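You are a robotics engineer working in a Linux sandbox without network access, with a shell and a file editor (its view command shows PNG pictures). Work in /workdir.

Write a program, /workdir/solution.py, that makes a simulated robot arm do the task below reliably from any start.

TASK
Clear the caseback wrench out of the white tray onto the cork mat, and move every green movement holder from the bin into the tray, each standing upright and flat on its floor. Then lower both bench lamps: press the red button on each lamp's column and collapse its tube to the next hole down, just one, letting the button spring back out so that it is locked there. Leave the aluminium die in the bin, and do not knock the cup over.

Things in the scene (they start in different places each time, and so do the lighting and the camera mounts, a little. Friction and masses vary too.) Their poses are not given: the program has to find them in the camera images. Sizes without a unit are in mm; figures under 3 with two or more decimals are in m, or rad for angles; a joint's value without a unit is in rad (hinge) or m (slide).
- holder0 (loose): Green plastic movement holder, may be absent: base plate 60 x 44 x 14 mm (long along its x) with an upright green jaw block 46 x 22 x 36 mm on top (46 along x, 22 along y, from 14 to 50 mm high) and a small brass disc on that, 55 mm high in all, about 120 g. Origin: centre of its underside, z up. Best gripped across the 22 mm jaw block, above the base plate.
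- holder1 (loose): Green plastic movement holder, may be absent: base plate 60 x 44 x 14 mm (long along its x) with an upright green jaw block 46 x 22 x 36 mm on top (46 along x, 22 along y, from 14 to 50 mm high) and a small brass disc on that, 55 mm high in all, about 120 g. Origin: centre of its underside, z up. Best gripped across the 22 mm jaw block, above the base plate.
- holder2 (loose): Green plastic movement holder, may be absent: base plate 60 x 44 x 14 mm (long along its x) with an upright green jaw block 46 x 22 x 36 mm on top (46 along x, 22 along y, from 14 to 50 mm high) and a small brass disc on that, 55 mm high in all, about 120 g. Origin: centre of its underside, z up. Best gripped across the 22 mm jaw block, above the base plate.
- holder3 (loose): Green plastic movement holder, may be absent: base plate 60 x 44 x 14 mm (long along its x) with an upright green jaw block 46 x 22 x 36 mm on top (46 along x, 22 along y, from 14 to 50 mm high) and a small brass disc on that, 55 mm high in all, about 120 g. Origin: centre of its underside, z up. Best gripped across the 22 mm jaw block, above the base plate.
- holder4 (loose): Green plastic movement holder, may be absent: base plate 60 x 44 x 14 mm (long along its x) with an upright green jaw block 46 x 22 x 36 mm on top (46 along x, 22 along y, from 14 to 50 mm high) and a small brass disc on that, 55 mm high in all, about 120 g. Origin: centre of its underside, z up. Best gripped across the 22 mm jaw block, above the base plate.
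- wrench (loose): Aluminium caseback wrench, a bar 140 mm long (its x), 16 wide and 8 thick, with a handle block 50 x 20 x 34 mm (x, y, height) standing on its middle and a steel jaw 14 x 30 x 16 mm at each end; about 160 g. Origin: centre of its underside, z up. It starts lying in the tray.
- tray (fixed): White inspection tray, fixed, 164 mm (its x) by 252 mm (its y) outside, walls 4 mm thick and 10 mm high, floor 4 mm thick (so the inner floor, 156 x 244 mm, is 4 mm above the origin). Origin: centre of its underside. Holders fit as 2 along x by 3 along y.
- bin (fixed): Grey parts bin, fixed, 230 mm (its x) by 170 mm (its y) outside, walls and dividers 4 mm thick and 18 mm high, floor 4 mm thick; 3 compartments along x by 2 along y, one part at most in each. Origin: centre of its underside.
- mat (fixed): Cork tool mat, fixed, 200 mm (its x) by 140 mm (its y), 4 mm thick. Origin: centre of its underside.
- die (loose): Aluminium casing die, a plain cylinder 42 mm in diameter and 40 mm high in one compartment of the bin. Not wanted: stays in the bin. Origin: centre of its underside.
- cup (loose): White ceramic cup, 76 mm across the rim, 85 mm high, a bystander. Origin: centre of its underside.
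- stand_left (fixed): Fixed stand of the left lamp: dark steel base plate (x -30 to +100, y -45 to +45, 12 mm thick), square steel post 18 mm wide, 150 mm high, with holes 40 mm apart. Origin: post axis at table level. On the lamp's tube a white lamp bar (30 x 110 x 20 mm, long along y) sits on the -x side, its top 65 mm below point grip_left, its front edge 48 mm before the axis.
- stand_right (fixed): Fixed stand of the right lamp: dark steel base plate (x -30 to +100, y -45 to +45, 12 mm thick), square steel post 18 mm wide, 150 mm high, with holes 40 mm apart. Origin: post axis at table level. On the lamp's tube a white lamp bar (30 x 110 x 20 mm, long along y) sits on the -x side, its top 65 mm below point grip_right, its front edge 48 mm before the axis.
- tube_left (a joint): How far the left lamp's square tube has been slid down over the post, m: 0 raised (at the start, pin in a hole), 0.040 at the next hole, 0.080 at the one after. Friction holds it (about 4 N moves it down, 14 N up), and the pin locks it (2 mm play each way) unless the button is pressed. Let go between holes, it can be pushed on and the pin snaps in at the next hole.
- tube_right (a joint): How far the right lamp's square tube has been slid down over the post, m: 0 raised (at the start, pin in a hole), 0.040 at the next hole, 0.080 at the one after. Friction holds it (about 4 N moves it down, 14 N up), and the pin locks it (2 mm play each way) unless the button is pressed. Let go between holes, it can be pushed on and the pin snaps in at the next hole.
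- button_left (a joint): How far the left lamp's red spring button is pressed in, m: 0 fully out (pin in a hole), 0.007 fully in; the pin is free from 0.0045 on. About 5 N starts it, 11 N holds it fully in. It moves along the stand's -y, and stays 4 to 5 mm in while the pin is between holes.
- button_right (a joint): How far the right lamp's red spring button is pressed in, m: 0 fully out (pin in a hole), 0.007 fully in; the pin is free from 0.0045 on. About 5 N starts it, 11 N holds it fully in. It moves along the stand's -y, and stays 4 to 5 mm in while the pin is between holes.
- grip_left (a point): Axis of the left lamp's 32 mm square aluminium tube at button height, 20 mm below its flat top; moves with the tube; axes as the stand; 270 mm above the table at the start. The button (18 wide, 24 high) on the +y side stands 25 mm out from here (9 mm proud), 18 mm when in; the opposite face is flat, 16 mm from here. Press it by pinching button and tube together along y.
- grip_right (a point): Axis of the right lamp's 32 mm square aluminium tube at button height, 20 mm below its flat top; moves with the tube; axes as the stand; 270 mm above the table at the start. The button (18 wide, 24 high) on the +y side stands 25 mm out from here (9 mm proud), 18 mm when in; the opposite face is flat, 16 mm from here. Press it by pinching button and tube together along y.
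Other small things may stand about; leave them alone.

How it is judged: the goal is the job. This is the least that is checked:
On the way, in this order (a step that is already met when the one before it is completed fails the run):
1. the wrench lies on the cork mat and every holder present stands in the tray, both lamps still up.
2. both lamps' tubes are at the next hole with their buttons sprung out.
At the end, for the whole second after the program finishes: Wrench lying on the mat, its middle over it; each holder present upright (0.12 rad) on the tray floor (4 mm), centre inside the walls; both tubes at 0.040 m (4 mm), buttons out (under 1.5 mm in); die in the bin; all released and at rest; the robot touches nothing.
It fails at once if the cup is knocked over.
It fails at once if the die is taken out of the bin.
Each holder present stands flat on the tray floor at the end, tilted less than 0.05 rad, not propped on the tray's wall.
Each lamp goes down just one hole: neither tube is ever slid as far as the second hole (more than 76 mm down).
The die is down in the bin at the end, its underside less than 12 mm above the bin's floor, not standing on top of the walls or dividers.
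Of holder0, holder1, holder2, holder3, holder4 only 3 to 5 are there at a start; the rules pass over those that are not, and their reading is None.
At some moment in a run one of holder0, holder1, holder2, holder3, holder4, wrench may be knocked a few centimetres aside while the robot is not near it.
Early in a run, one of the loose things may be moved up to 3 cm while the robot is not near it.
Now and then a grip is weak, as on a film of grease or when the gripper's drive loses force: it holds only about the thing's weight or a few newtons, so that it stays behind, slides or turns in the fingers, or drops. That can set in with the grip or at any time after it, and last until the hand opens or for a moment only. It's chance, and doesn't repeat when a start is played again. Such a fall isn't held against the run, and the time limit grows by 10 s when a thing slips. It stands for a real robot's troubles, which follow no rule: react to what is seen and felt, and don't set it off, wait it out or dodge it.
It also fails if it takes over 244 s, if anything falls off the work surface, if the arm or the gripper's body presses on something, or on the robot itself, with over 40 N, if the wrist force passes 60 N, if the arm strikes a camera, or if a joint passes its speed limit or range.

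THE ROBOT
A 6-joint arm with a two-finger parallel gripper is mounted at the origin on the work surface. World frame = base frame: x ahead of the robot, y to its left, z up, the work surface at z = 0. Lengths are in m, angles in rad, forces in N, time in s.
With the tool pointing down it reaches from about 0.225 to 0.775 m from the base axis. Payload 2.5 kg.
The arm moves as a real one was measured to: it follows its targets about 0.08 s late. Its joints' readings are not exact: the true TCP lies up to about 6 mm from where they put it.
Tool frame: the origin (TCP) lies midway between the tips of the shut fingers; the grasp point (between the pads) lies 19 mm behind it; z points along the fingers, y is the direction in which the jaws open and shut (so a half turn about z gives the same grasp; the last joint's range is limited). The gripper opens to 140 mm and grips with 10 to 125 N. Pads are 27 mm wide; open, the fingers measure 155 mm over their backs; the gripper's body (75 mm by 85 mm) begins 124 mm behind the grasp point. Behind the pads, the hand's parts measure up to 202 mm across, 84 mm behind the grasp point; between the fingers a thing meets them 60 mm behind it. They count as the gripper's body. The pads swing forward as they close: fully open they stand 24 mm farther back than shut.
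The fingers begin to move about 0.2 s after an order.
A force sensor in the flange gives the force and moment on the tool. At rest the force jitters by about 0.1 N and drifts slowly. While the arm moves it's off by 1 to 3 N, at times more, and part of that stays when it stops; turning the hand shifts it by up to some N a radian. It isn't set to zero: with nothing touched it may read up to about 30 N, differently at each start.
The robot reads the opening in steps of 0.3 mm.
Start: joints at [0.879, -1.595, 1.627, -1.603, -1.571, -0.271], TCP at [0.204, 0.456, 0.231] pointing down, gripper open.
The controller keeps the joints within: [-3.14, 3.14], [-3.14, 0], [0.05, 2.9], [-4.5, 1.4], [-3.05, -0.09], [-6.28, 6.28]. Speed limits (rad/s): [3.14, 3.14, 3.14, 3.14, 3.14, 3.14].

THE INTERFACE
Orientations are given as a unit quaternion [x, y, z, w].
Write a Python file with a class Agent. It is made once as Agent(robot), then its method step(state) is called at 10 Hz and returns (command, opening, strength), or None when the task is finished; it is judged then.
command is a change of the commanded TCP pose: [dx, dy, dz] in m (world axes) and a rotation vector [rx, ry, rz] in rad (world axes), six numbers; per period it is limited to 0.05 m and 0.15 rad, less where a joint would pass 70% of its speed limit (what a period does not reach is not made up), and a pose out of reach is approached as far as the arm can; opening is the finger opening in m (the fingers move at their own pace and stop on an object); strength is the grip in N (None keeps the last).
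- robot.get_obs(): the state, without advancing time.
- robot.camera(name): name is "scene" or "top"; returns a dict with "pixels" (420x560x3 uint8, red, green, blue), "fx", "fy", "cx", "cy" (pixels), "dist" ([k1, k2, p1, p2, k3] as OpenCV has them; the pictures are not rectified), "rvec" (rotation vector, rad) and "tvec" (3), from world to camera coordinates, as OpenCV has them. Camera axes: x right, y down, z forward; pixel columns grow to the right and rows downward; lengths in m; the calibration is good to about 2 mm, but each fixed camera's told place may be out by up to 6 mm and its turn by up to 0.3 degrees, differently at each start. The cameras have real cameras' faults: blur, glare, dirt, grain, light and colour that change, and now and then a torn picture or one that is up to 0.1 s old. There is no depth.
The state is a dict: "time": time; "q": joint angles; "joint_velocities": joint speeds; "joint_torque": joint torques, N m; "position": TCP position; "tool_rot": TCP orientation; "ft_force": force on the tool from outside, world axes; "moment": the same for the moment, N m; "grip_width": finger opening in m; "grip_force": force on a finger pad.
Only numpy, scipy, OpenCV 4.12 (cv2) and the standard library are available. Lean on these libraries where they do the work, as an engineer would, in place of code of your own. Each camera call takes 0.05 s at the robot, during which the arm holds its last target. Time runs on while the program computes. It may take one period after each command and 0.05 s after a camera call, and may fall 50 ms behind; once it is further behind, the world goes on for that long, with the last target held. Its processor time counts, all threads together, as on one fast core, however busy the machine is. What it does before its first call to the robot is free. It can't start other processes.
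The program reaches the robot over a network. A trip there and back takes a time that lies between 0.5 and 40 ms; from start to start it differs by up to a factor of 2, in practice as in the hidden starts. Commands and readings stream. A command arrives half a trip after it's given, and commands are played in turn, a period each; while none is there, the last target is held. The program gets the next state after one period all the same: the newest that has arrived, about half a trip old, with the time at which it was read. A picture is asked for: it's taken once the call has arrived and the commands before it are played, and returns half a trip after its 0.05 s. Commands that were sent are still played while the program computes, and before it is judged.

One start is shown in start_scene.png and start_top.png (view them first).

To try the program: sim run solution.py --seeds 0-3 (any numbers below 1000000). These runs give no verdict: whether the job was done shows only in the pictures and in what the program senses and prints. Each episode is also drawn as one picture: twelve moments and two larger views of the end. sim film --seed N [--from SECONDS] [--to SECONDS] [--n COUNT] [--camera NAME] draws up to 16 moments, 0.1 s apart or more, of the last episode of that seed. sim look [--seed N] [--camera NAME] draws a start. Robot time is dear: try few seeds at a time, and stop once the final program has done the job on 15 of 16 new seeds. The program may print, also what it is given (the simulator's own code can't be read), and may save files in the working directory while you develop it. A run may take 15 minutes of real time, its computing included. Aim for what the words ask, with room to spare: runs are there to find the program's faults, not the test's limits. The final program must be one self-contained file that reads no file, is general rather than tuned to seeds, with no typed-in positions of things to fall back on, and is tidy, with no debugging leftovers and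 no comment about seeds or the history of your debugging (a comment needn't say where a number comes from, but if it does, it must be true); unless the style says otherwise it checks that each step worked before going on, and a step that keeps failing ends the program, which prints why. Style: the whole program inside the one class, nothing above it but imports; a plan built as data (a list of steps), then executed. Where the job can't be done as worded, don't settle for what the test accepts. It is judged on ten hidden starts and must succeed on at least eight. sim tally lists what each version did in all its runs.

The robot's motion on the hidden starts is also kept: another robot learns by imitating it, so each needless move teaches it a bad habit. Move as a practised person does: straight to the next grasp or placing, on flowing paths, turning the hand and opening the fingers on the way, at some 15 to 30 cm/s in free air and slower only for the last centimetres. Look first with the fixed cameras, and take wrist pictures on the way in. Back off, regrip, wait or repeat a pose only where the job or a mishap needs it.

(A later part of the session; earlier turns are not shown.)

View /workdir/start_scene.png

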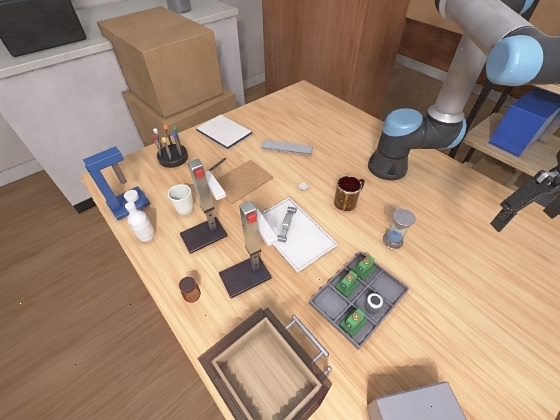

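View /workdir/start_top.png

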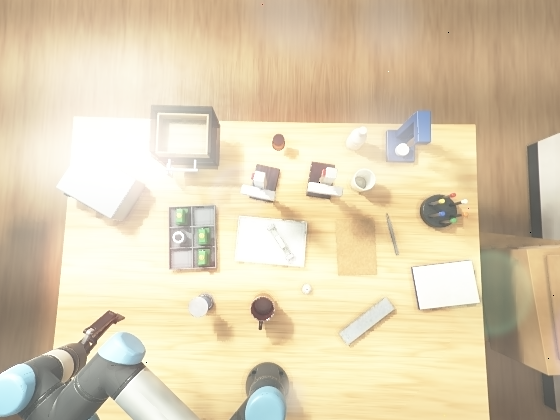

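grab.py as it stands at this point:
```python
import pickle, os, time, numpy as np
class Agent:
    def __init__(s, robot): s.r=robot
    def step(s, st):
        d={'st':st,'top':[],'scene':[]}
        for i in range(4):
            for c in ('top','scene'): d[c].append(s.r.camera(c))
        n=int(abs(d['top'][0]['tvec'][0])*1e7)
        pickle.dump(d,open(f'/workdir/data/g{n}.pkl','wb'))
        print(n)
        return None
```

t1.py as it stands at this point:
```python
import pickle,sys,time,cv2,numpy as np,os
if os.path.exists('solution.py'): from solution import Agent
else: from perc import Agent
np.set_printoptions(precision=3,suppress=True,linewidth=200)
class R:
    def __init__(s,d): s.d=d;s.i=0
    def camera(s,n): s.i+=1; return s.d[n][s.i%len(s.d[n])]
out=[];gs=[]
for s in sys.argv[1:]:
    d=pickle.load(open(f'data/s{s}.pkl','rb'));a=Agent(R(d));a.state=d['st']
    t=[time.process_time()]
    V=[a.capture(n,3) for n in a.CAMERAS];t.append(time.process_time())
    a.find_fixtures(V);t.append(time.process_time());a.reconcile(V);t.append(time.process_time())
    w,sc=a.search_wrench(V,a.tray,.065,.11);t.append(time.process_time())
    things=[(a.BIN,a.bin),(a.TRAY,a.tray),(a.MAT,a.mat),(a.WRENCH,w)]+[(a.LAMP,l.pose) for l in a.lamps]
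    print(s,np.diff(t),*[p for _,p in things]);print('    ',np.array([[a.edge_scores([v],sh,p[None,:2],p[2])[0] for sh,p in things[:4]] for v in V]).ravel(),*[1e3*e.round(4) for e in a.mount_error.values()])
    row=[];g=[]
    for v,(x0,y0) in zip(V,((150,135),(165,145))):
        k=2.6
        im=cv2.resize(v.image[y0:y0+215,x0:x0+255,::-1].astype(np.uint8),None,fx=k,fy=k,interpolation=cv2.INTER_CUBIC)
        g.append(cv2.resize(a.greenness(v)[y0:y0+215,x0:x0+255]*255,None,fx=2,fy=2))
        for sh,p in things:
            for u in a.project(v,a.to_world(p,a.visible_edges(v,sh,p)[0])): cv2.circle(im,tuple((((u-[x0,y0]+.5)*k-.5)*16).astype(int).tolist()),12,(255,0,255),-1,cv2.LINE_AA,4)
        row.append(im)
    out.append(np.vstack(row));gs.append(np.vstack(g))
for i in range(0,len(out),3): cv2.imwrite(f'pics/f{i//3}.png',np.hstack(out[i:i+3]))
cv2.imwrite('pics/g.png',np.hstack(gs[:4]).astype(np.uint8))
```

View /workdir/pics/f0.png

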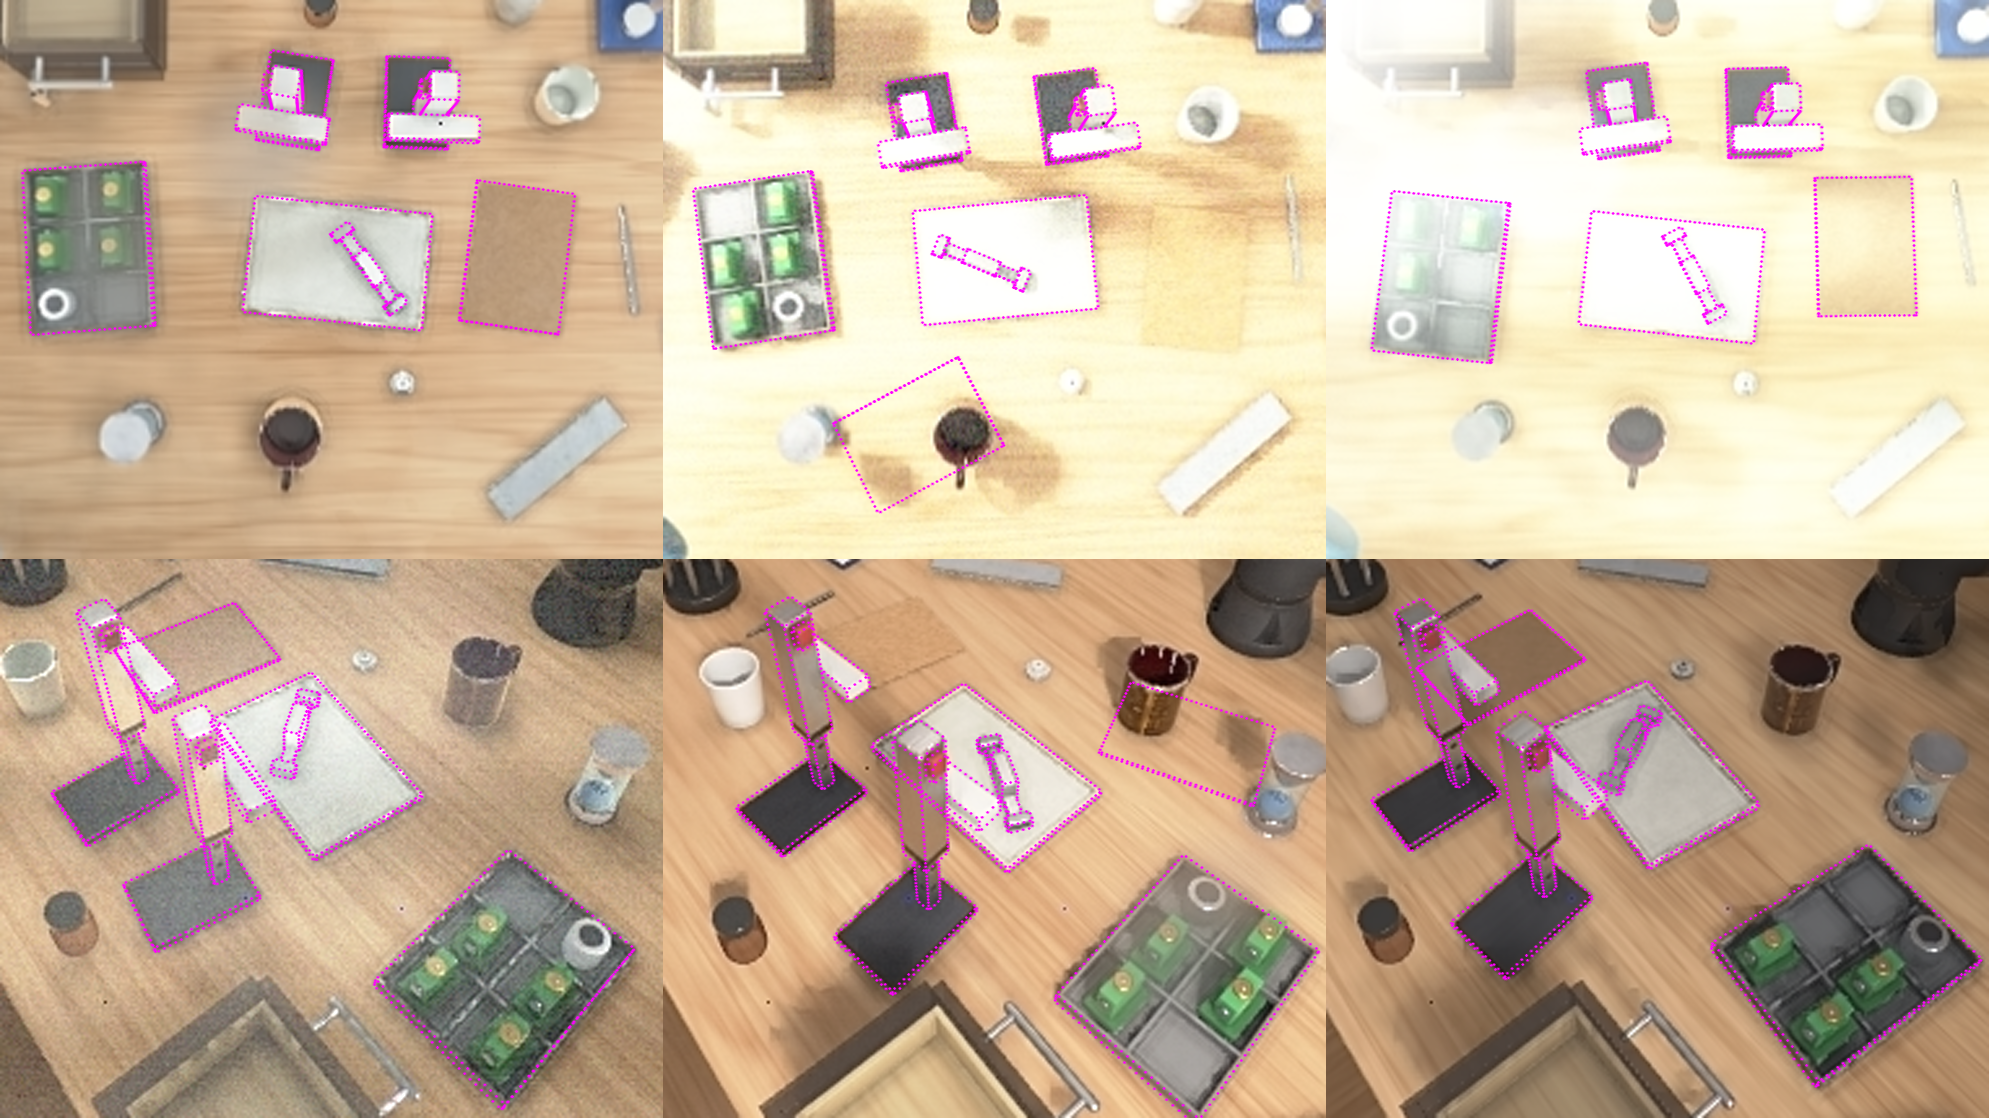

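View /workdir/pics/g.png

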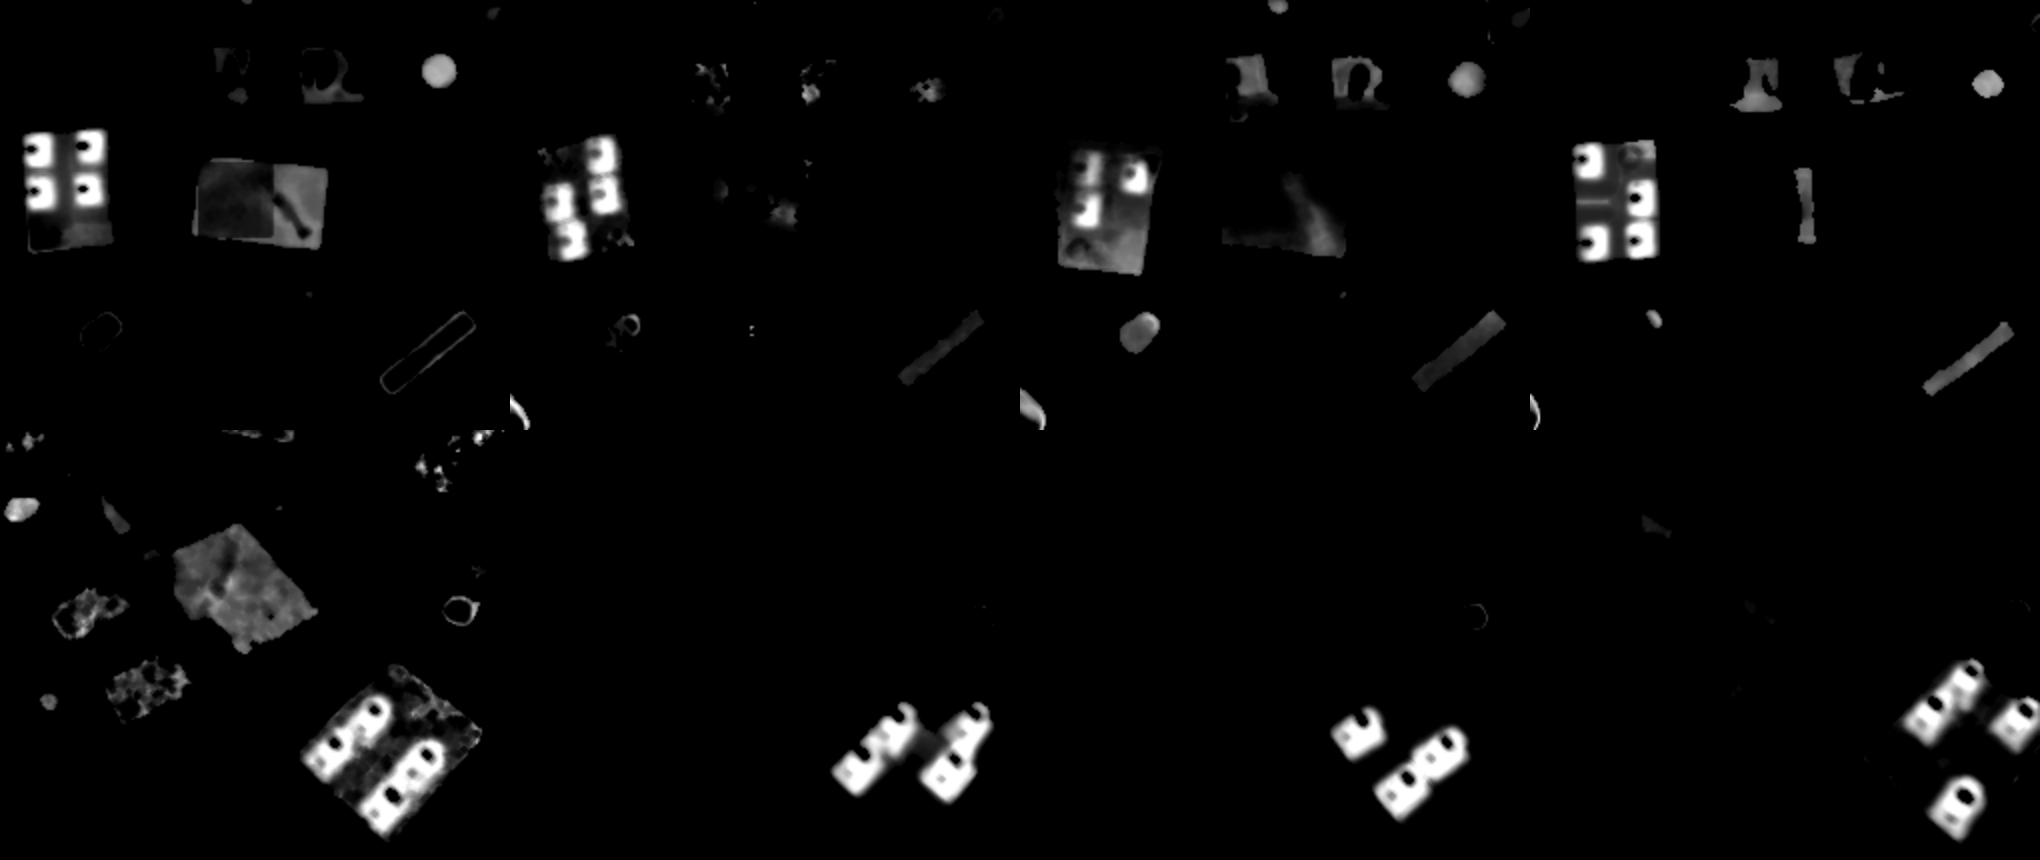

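```bash
cd /workdir; cat > ed.py <<'E'
import re
def repl(path,name,new):
    s=open(path).read()
    m=re.search(r'(    @staticmethod\n)?    def '+name+r'\(.*?(?=\n    def |\n    @static|\n    # ---|\Z)',s,re.S)
    assert m,name
    open(path,'w').write(s[:m.start()]+(new.strip('\n')+'\n'+s[m.end():] if new else s[m.end()+1:]))
def sub(path,a,b):
    s=open(path).read(); assert s.count(a)==1,(s.count(a),a); open(path,'w').write(s.replace(a,b))
E
cat > e1.py <<'E'
from ed import *
repl('see.txt','rectangles','''
    def rectangles(self, views, box, colour, count, allowed):
        """Rough poses of rectangles of a box's size, all four sides of which stand out in a colour.

        The colour is given as weights on the logarithms of red, green and blue.
        """
        slopes = 0
        for view in views:
            picture = cv2.transform(np.log(self.plan_view(view, view.image, box[5]) + 20), np.array([colour]))
            slope = cv2.merge(np.gradient(cv2.GaussianBlur(picture, (0, 0), 1.2)))
            size = np.hypot(slope[..., 0], slope[..., 1])
            gain = self.plan_view(view, view.clear, box[5]) * allowed / (size + 2 * np.median(size[allowed]) + 1e-3)
            slopes += slope * gain[..., None]
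        length, width = round((box[1] - box[0]) / self.CELL), round((box[3] - box[2]) / self.CELL)
        rows, columns = allowed.shape
        found = []
        for yaw in np.arange(-np.pi / 2, np.pi / 2, 3.5 / max(length, width)):
            height, breadth = (np.abs(self.spin(yaw)[:2, :2]) @ [rows, columns]).astype(int)
            warp = cv2.getRotationMatrix2D((columns / 2, rows / 2), -np.degrees(yaw), 1)
            warp[:, 2] += (breadth - columns) / 2, (height - rows) / 2
            along, across = (cv2.warpAffine(part, warp, (breadth, height), flags=cv2.INTER_NEAREST)
                             for part in cv2.split(cv2.transform(slopes, self.spin(-yaw)[:2, :2])))
            along, across = cv2.blur(along, (width, 1), anchor=(0, 0)), cv2.blur(across, (1, length), anchor=(0, 0))
            near, far = along[:-length, :-width], -along[length:, :-width]
            right, left = across[:-length, :-width], -across[:-length, width:]
            scores = near + far + right + left + 3 * np.minimum(np.minimum(near, far), np.minimum(right, left))
            for _ in range(count):
                _, score, _, peak = cv2.minMaxLoc(scores)
                cv2.circle(scores, peak, 8, 0, -1)
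                column, row = cv2.invertAffineTransform(warp) @ [peak[0] + width / 2, peak[1] + length / 2, 1]
                if 0 <= row < rows and 0 <= column < columns and allowed[int(row), int(column)]:
                    found.append((score, np.r_[self.bench[0, 0, :2] + self.CELL * np.array([row, column]), yaw]))
        poses = []
        for _, pose in sorted(found, key=lambda f: -f[0]):
            if len(poses) < count and all(np.linalg.norm(pose[:2] - p[:2]) > 0.03 for p in poses):
                poses.append(pose)
        return poses

    def find_flat(self, views, name, shape, colours, count, free):
        """Finds a flat, rectangular thing on the free bench, and marks its cells as taken."""
        fits = [self.refine(views, shape, pose, (0.003,))
                for colour in colours for pose in self.rectangles(views, shape[0], colour, count, free)]
        self.require(fits, f"cannot find the {name}")
        pose, score = self.refine(views, shape, max(fits, key=lambda f: f[1])[0])
        self.require(score > 0.1, f"cannot find the {name}")
        free &= self.outside(pose, shape[0], 0.008)
        return pose
''')
repl('see.txt','find_fixtures','''
    def find_fixtures(self, views):
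        """Finds the bin, the lamps, the tray and the mat."""
        radius = np.linalg.norm(self.bench, axis=-1)
        free = (radius > self.REACH[0]) & (radius < self.REACH[1] + 0.1)
        self.bin = self.find_flat(views, "bin", self.BIN, [(-1, 0, 0.3)], 2, free)
        fits = []
        for plate in self.rectangles(views, self.LAMP[0], (-1, 0, 0.3), 6, free):
            post = np.r_[self.to_world(plate, [-0.035, 0, 0])[:2], plate[2]]
            fits.append(self.refine(views, self.LAMP, post, (0.005, 0.003, 0.0015)))
        fits.sort(key=lambda f: -f[1])
        fits = fits[:1] + [f for f in fits if np.linalg.norm((f[0] - fits[0][0])[:2]) > 0.08][:1]
        self.require(len(fits) == 2 and fits[1][1] > 0.12, "cannot find both lamps")
        self.lamps = [SimpleNamespace(pose=pose, drop=0.0) for pose, _ in sorted(fits, key=lambda f: f[0][1])]
        for view in views:
            view.clear = self.clear_mask(view)
        free &= radius < self.REACH[1]
        for lamp in self.lamps:
            free &= self.outside(lamp.pose, self.LAMP[0], 0.008)
        self.tray = self.find_flat(views, "tray", self.TRAY, [(-0.7, 0, 1)], 2, free)
        self.mat = self.find_flat(views, "mat", self.MAT, [(1, -0.3, -0.7), (0, -0.4, -0.6)], 5, free)
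''')
E
python3 e1.py;  for s in $(seq 12 23); do sim run grab.py --seeds $s >/dev/null; mv data/g*.pkl data/s$s.pkl; done; python3 t1.py $(seq 0 23)
```

```text
0 [0.051 1.095 0.159 0.272] [0.52  0.303 0.064] [ 0.498 -0.044 -0.11 ] [ 0.504 -0.3   -0.148] [ 0.49  -0.086  0.621] [ 0.691 -0.157 -0.038] [ 0.696  0.021 -0.171]
     [0.548 0.603 0.449 0.312 0.417 0.383 0.37  0.204] [-2.8 -0.3  0.3  0.9 -1.9 -0.9] [ 2.8  0.3 -0.2 -1.2  1.7  0.3]
1 [0.055 1.015 0.117 0.274] [ 0.492  0.287 -0.021] [0.496 0.003 0.108] [ 0.51  -0.32  -0.013] [ 0.501 -0.022  1.189] [ 0.672 -0.158 -0.133] [ 0.683  0.069 -0.027]
     [0.649 0.688 0.265 0.278 0.572 0.491 0.292 0.373] [ 2.1 -1.5  0.6  1.2  1.1 -1.3] [-2.1  1.5 -0.   0.2 -0.3  3.9]
2 [0.058 1.138 0.117 0.297] [ 0.514  0.3   -0.124] [ 0.488 -0.039 -0.106] [ 0.491 -0.307 -0.101] [ 0.488 -0.036  0.767] [ 0.696 -0.145 -0.152] [0.688 0.059 0.069]
     [0.518 0.598 0.41  0.258 0.464 0.442 0.433 0.29 ] [-2.   1.3 -1.9 -0.1 -1.9 -0.1] [ 2.  -1.3  2.4  1.3  0.6 -0.8]
3 [0.058 1.087 0.118 0.292] [ 0.486  0.277 -0.086] [ 0.484 -0.047  0.032] [ 0.515 -0.33   0.014] [0.479 0.009 0.457] [ 0.678 -0.152 -0.111] [0.687 0.052 0.232]
     [0.57  0.614 0.662 0.288 0.449 0.386 0.421 0.254] [ 0.3  1.3 -0.5 -0.5  0.6 -0.6] [-0.3 -1.3  0.7  0.4 -1.   0.3]
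4 [0.058 1.288 0.125 0.361] [ 0.509  0.279 -0.096] [ 0.502 -0.029 -0.103] [ 0.516 -0.312 -0.016] [0.508 0.023 0.111] [ 0.689 -0.134  0.055] [ 0.681  0.063 -0.06 ]
     [0.559 0.65  0.497 0.3   0.45  0.444 0.416 0.186] [ 0.6  0.1  0.8  0.7 -0.2 -3.6] [-0.6 -0.1  0.5  0.1  1.   4.7]
5 [0.081 1.459 0.162 0.41 ] [ 0.484  0.282 -0.134] [ 0.506 -0.01  -0.053] [ 0.467 -0.299 -0.083] [ 0.506 -0.036  0.1  ] [ 0.681 -0.16  -0.222] [0.687 0.075 0.177]
     [0.531 0.717 0.302 0.295 0.516 0.539 0.216 0.265] [ 1.3  0.2  3.  -0.3  1.1 -0.3] [-1.3 -0.2 -2.  -1.7  0.2  0.7]
6 [0.082 1.433 0.159 0.353] [ 0.531  0.289 -0.049] [ 0.502 -0.04  -0.041] [ 0.511 -0.327  0.117] [ 0.499 -0.081  0.59 ] [ 0.674 -0.178 -0.029] [0.677 0.075 0.145]
     [0.612 0.539 0.506 0.202 0.535 0.429 0.363 0.318] [ 1.6  1.1  1.  -0.8  1.9 -0.9] [-1.6 -1.1 -0.5 -0.5 -1.   1.1]
7 [0.071 1.364 0.15  0.376] [0.493 0.3   0.093] [ 0.495 -0.007 -0.062] [ 0.515 -0.315 -0.083] [ 0.49  -0.047  0.064] [ 0.692 -0.141  0.24 ] [0.679 0.045 0.033]
     [0.57  0.632 0.524 0.27  0.437 0.431 0.393 0.212] [-0.2  1.   0.  -0.8 -0.2  0.8] [ 0.2 -1.   0.1  0.1  0.1 -1.3]
8 [0.07  1.221 0.089 0.234] [ 0.525  0.277 -0.021] [ 0.491 -0.004  0.068] [ 0.477 -0.316 -0.063] [ 0.496 -0.046  0.457] [ 0.678 -0.158  0.062] [ 0.682  0.028 -0.038]
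     [0.548 0.674 0.479 0.322 0.385 0.472 0.483 0.156] [ 0.6  0.2 -0.9  1.3  0.1 -2.2] [-0.6 -0.2  2.3  0.6 -0.4  2.5]
9 [0.049 1.131 0.102 0.227] [0.518 0.308 0.128] [ 0.508 -0.038  0.067] [ 0.474 -0.316 -0.139] [ 0.504 -0.004  1.154] [ 0.679 -0.144  0.11 ] [0.677 0.069 0.14 ]
     [0.515 0.681 0.222 0.2   0.564 0.578 0.301 0.378] [-2.7  0.8 -0.4 -0.4 -1.4 -0.6] [ 2.7 -0.8 -0.  -0.2  0.7 -0.3]
10 [0.047 0.96  0.106 0.228] [0.506 0.268 0.107] [ 0.508 -0.046 -0.09 ] [ 0.499 -0.296 -0.046] [ 0.51  -0.003  0.989] [ 0.674 -0.144  0.203] [0.69  0.062 0.23 ]
     [0.555 0.645 0.315 0.257 0.407 0.399 0.425 0.352] [ 0.3  1.1 -1.6  0.4  0.5  0.1] [-0.3 -1.1  2.5 -0.1 -0.9 -0.3]
11 [0.037 0.99  0.132 0.301] [ 0.482  0.302 -0.108] [ 0.48  -0.031 -0.11 ] [ 0.522 -0.312  0.002] [ 0.481 -0.064  0.474] [ 0.683 -0.16   0.01 ] [0.688 0.034 0.138]
     [0.578 0.665 0.56  0.15  0.551 0.513 0.486 0.323] [ 1.7 -0.6  0.2  0.4  1.3  0.1] [-1.7  0.6 -0.1 -0.7 -0.4  0.6]
12 [0.043 1.239 0.082 0.239] [ 0.498  0.276 -0.114] [ 0.491  0.001 -0.079] [ 0.5    0.432 -0.116] [0.498 0.053 0.89 ] [ 0.683 -0.13  -0.164] [ 0.68   0.038 -0.037]
     [0.547 0.683 0.309 0.42  0.487 0.55  0.244 0.328] [ 0.5  0.1  1.5 -0.3  0.4 -1.2] [-0.5 -0.1 -1.1 -0.2  0.3  1.4]
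13 [0.05  0.981 0.083 0.205] [ 0.486  0.311 -0.151] [ 0.507 -0.006 -0.058] [ 0.523 -0.3    0.064] [0.507 0.028 0.579] [ 0.684 -0.18  -0.01 ] [ 0.678  0.046 -0.051]
     [0.558 0.725 0.306 0.221 0.564 0.596 0.413 0.36 ] [-2.1 -0.4  0.  -0.2 -1.1  0.5] [ 2.1  0.4 -1.  -0.6  0.8 -1. ]
14 [0.038 1.096 0.08  0.203] [0.51  0.29  0.064] [ 0.504 -0.033  0.09 ] [ 0.492 -0.31  -0.126] [0.499 0.013 0.61 ] [ 0.675 -0.145 -0.096] [0.69  0.066 0.007]
     [0.527 0.75  0.287 0.35  0.557 0.57  0.223 0.472] [ 0.8 -0.  -0.6  0.2  0.9  0. ] [-0.8  0.   0.4 -0.4 -0.7  0.2]
15 [0.042 1.034 0.079 0.221] [ 0.508  0.269 -0.044] [ 0.501 -0.008 -0.109] [ 0.494 -0.293  0.109] [0.505 0.039 0.954] [ 0.679 -0.172  0.212] [0.688 0.074 0.193]
     [0.548 0.728 0.367 0.215 0.586 0.578 0.421 0.452] [-0.1 -0.1 -1.  -0.1  0.2  1.6] [ 0.1  0.1  0.5  0.2 -0.7 -1.6]
16 [0.05  1.089 0.085 0.219] [0.512 0.258 0.101] [ 0.497 -0.033 -0.043] [ 0.475 -0.309  0.069] [ 0.5   -0.055  0.479] [ 0.685 -0.179 -0.126] [0.679 0.06  0.189]
     [0.563 0.705 0.258 0.294 0.542 0.55  0.193 0.286] [ 1.5  3.5 -0.4 -1.   1.5  0.7] [-2.1 -5.3  1.3  1.7 -1.2  0.5]
17 [0.039 0.869 0.088 0.211] [0.492 0.28  0.029] [ 0.505 -0.046 -0.03 ] [ 0.504 -0.325 -0.001] [ 0.503 -0.05   0.521] [ 0.684 -0.149 -0.158] [ 0.676  0.079 -0.226]
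     [0.624 0.742 0.27  0.241 0.547 0.507 0.274 0.254] [ 3.9 -1.   1.1  1.   1.8 -1.1] [-3.9  1.  -0.2 -0.6 -0.3  3.4]
18 [0.04  1.023 0.135 0.217] [0.53  0.287 0.02 ] [ 0.494 -0.013 -0.102] [ 0.501 -0.32   0.097] [0.495 0.003 3.164] [ 0.689 -0.146  0.053] [ 0.698  0.071 -0.239]
     [0.484 0.708 0.418 0.244 0.515 0.55  0.343 0.289] [ 0.2  0.1 -2.2  0.1  0.6  0.7] [-0.2 -0.1  1.3  0.5 -1.1 -0.7]
19 [0.045 1.014 0.088 0.217] [0.493 0.298 0.021] [ 0.492 -0.002 -0.103] [ 0.491 -0.294 -0.024] [ 0.486 -0.05   0.464] [ 0.681 -0.159  0.216] [0.685 0.057 0.08 ]
     [0.573 0.613 0.45  0.272 0.408 0.466 0.429 0.256] [-1.5 -0.6 -1.3  1.6 -1.  -0.2] [ 1.5  0.6  1.3 -1.2  0.7 -0.1]
20 [0.042 1.257 0.074 0.25 ] [0.502 0.264 0.161] [ 0.488 -0.036  0.   ] [ 0.51  -0.319 -0.061] [ 0.485 -0.021  0.274] [ 0.69  -0.193 -0.211] [0.683 0.021 0.153]
     [0.535 0.719 0.349 0.258 0.445 0.453 0.447 0.195] [-0.  -0.2  0.1 -0.3  0.3 -0. ] [ 0.   0.2 -0.5 -0.3 -0.1  0.1]
21 [0.077 1.258 0.156 0.355] [ 0.516  0.314 -0.124] [ 0.505 -0.02  -0.1  ] [ 0.529 -0.307  0.039] [0.512 0.001 3.143] [ 0.677 -0.175 -0.07 ] [0.702 0.035 0.099]
     [0.583 0.681 0.318 0.274 0.459 0.392 0.181 0.229] [-1.2 -1.4  1.7  0.5 -1.1 -0.4] [ 1.2  1.4 -2.1 -1.3  1.7  0.5]
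22 [0.038 0.907 0.102 0.226] [0.5   0.308 0.1  ] [ 0.487 -0.046  0.034] [ 0.471 -0.314 -0.139] [ 0.487 -0.081  0.647] [ 0.676 -0.182  0.208] [0.683 0.04  0.149]
     [0.6   0.659 0.519 0.197 0.601 0.446 0.43  0.359] [-1.1  2.1 -0.6 -0.6 -0.8 -1.6] [ 1.1 -2.1  1.2  0.8  0.4  0.4]
23 [0.043 0.89  0.091 0.232] [ 0.511  0.299 -0.088] [ 0.504 -0.023 -0.096] [ 0.251  0.222 -1.609] [ 0.497 -0.001  0.843] [ 0.68  -0.15   0.115] [ 0.675  0.045 -0.067]
     [0.582 0.477 0.272 0.318 0.494 0.354 0.148 0.323] [-1.6  2.  -1.3 -0.9 -0.1 -0.9] [ 1.6 -2.   0.7  0.2 -0.9 -0.1]
```

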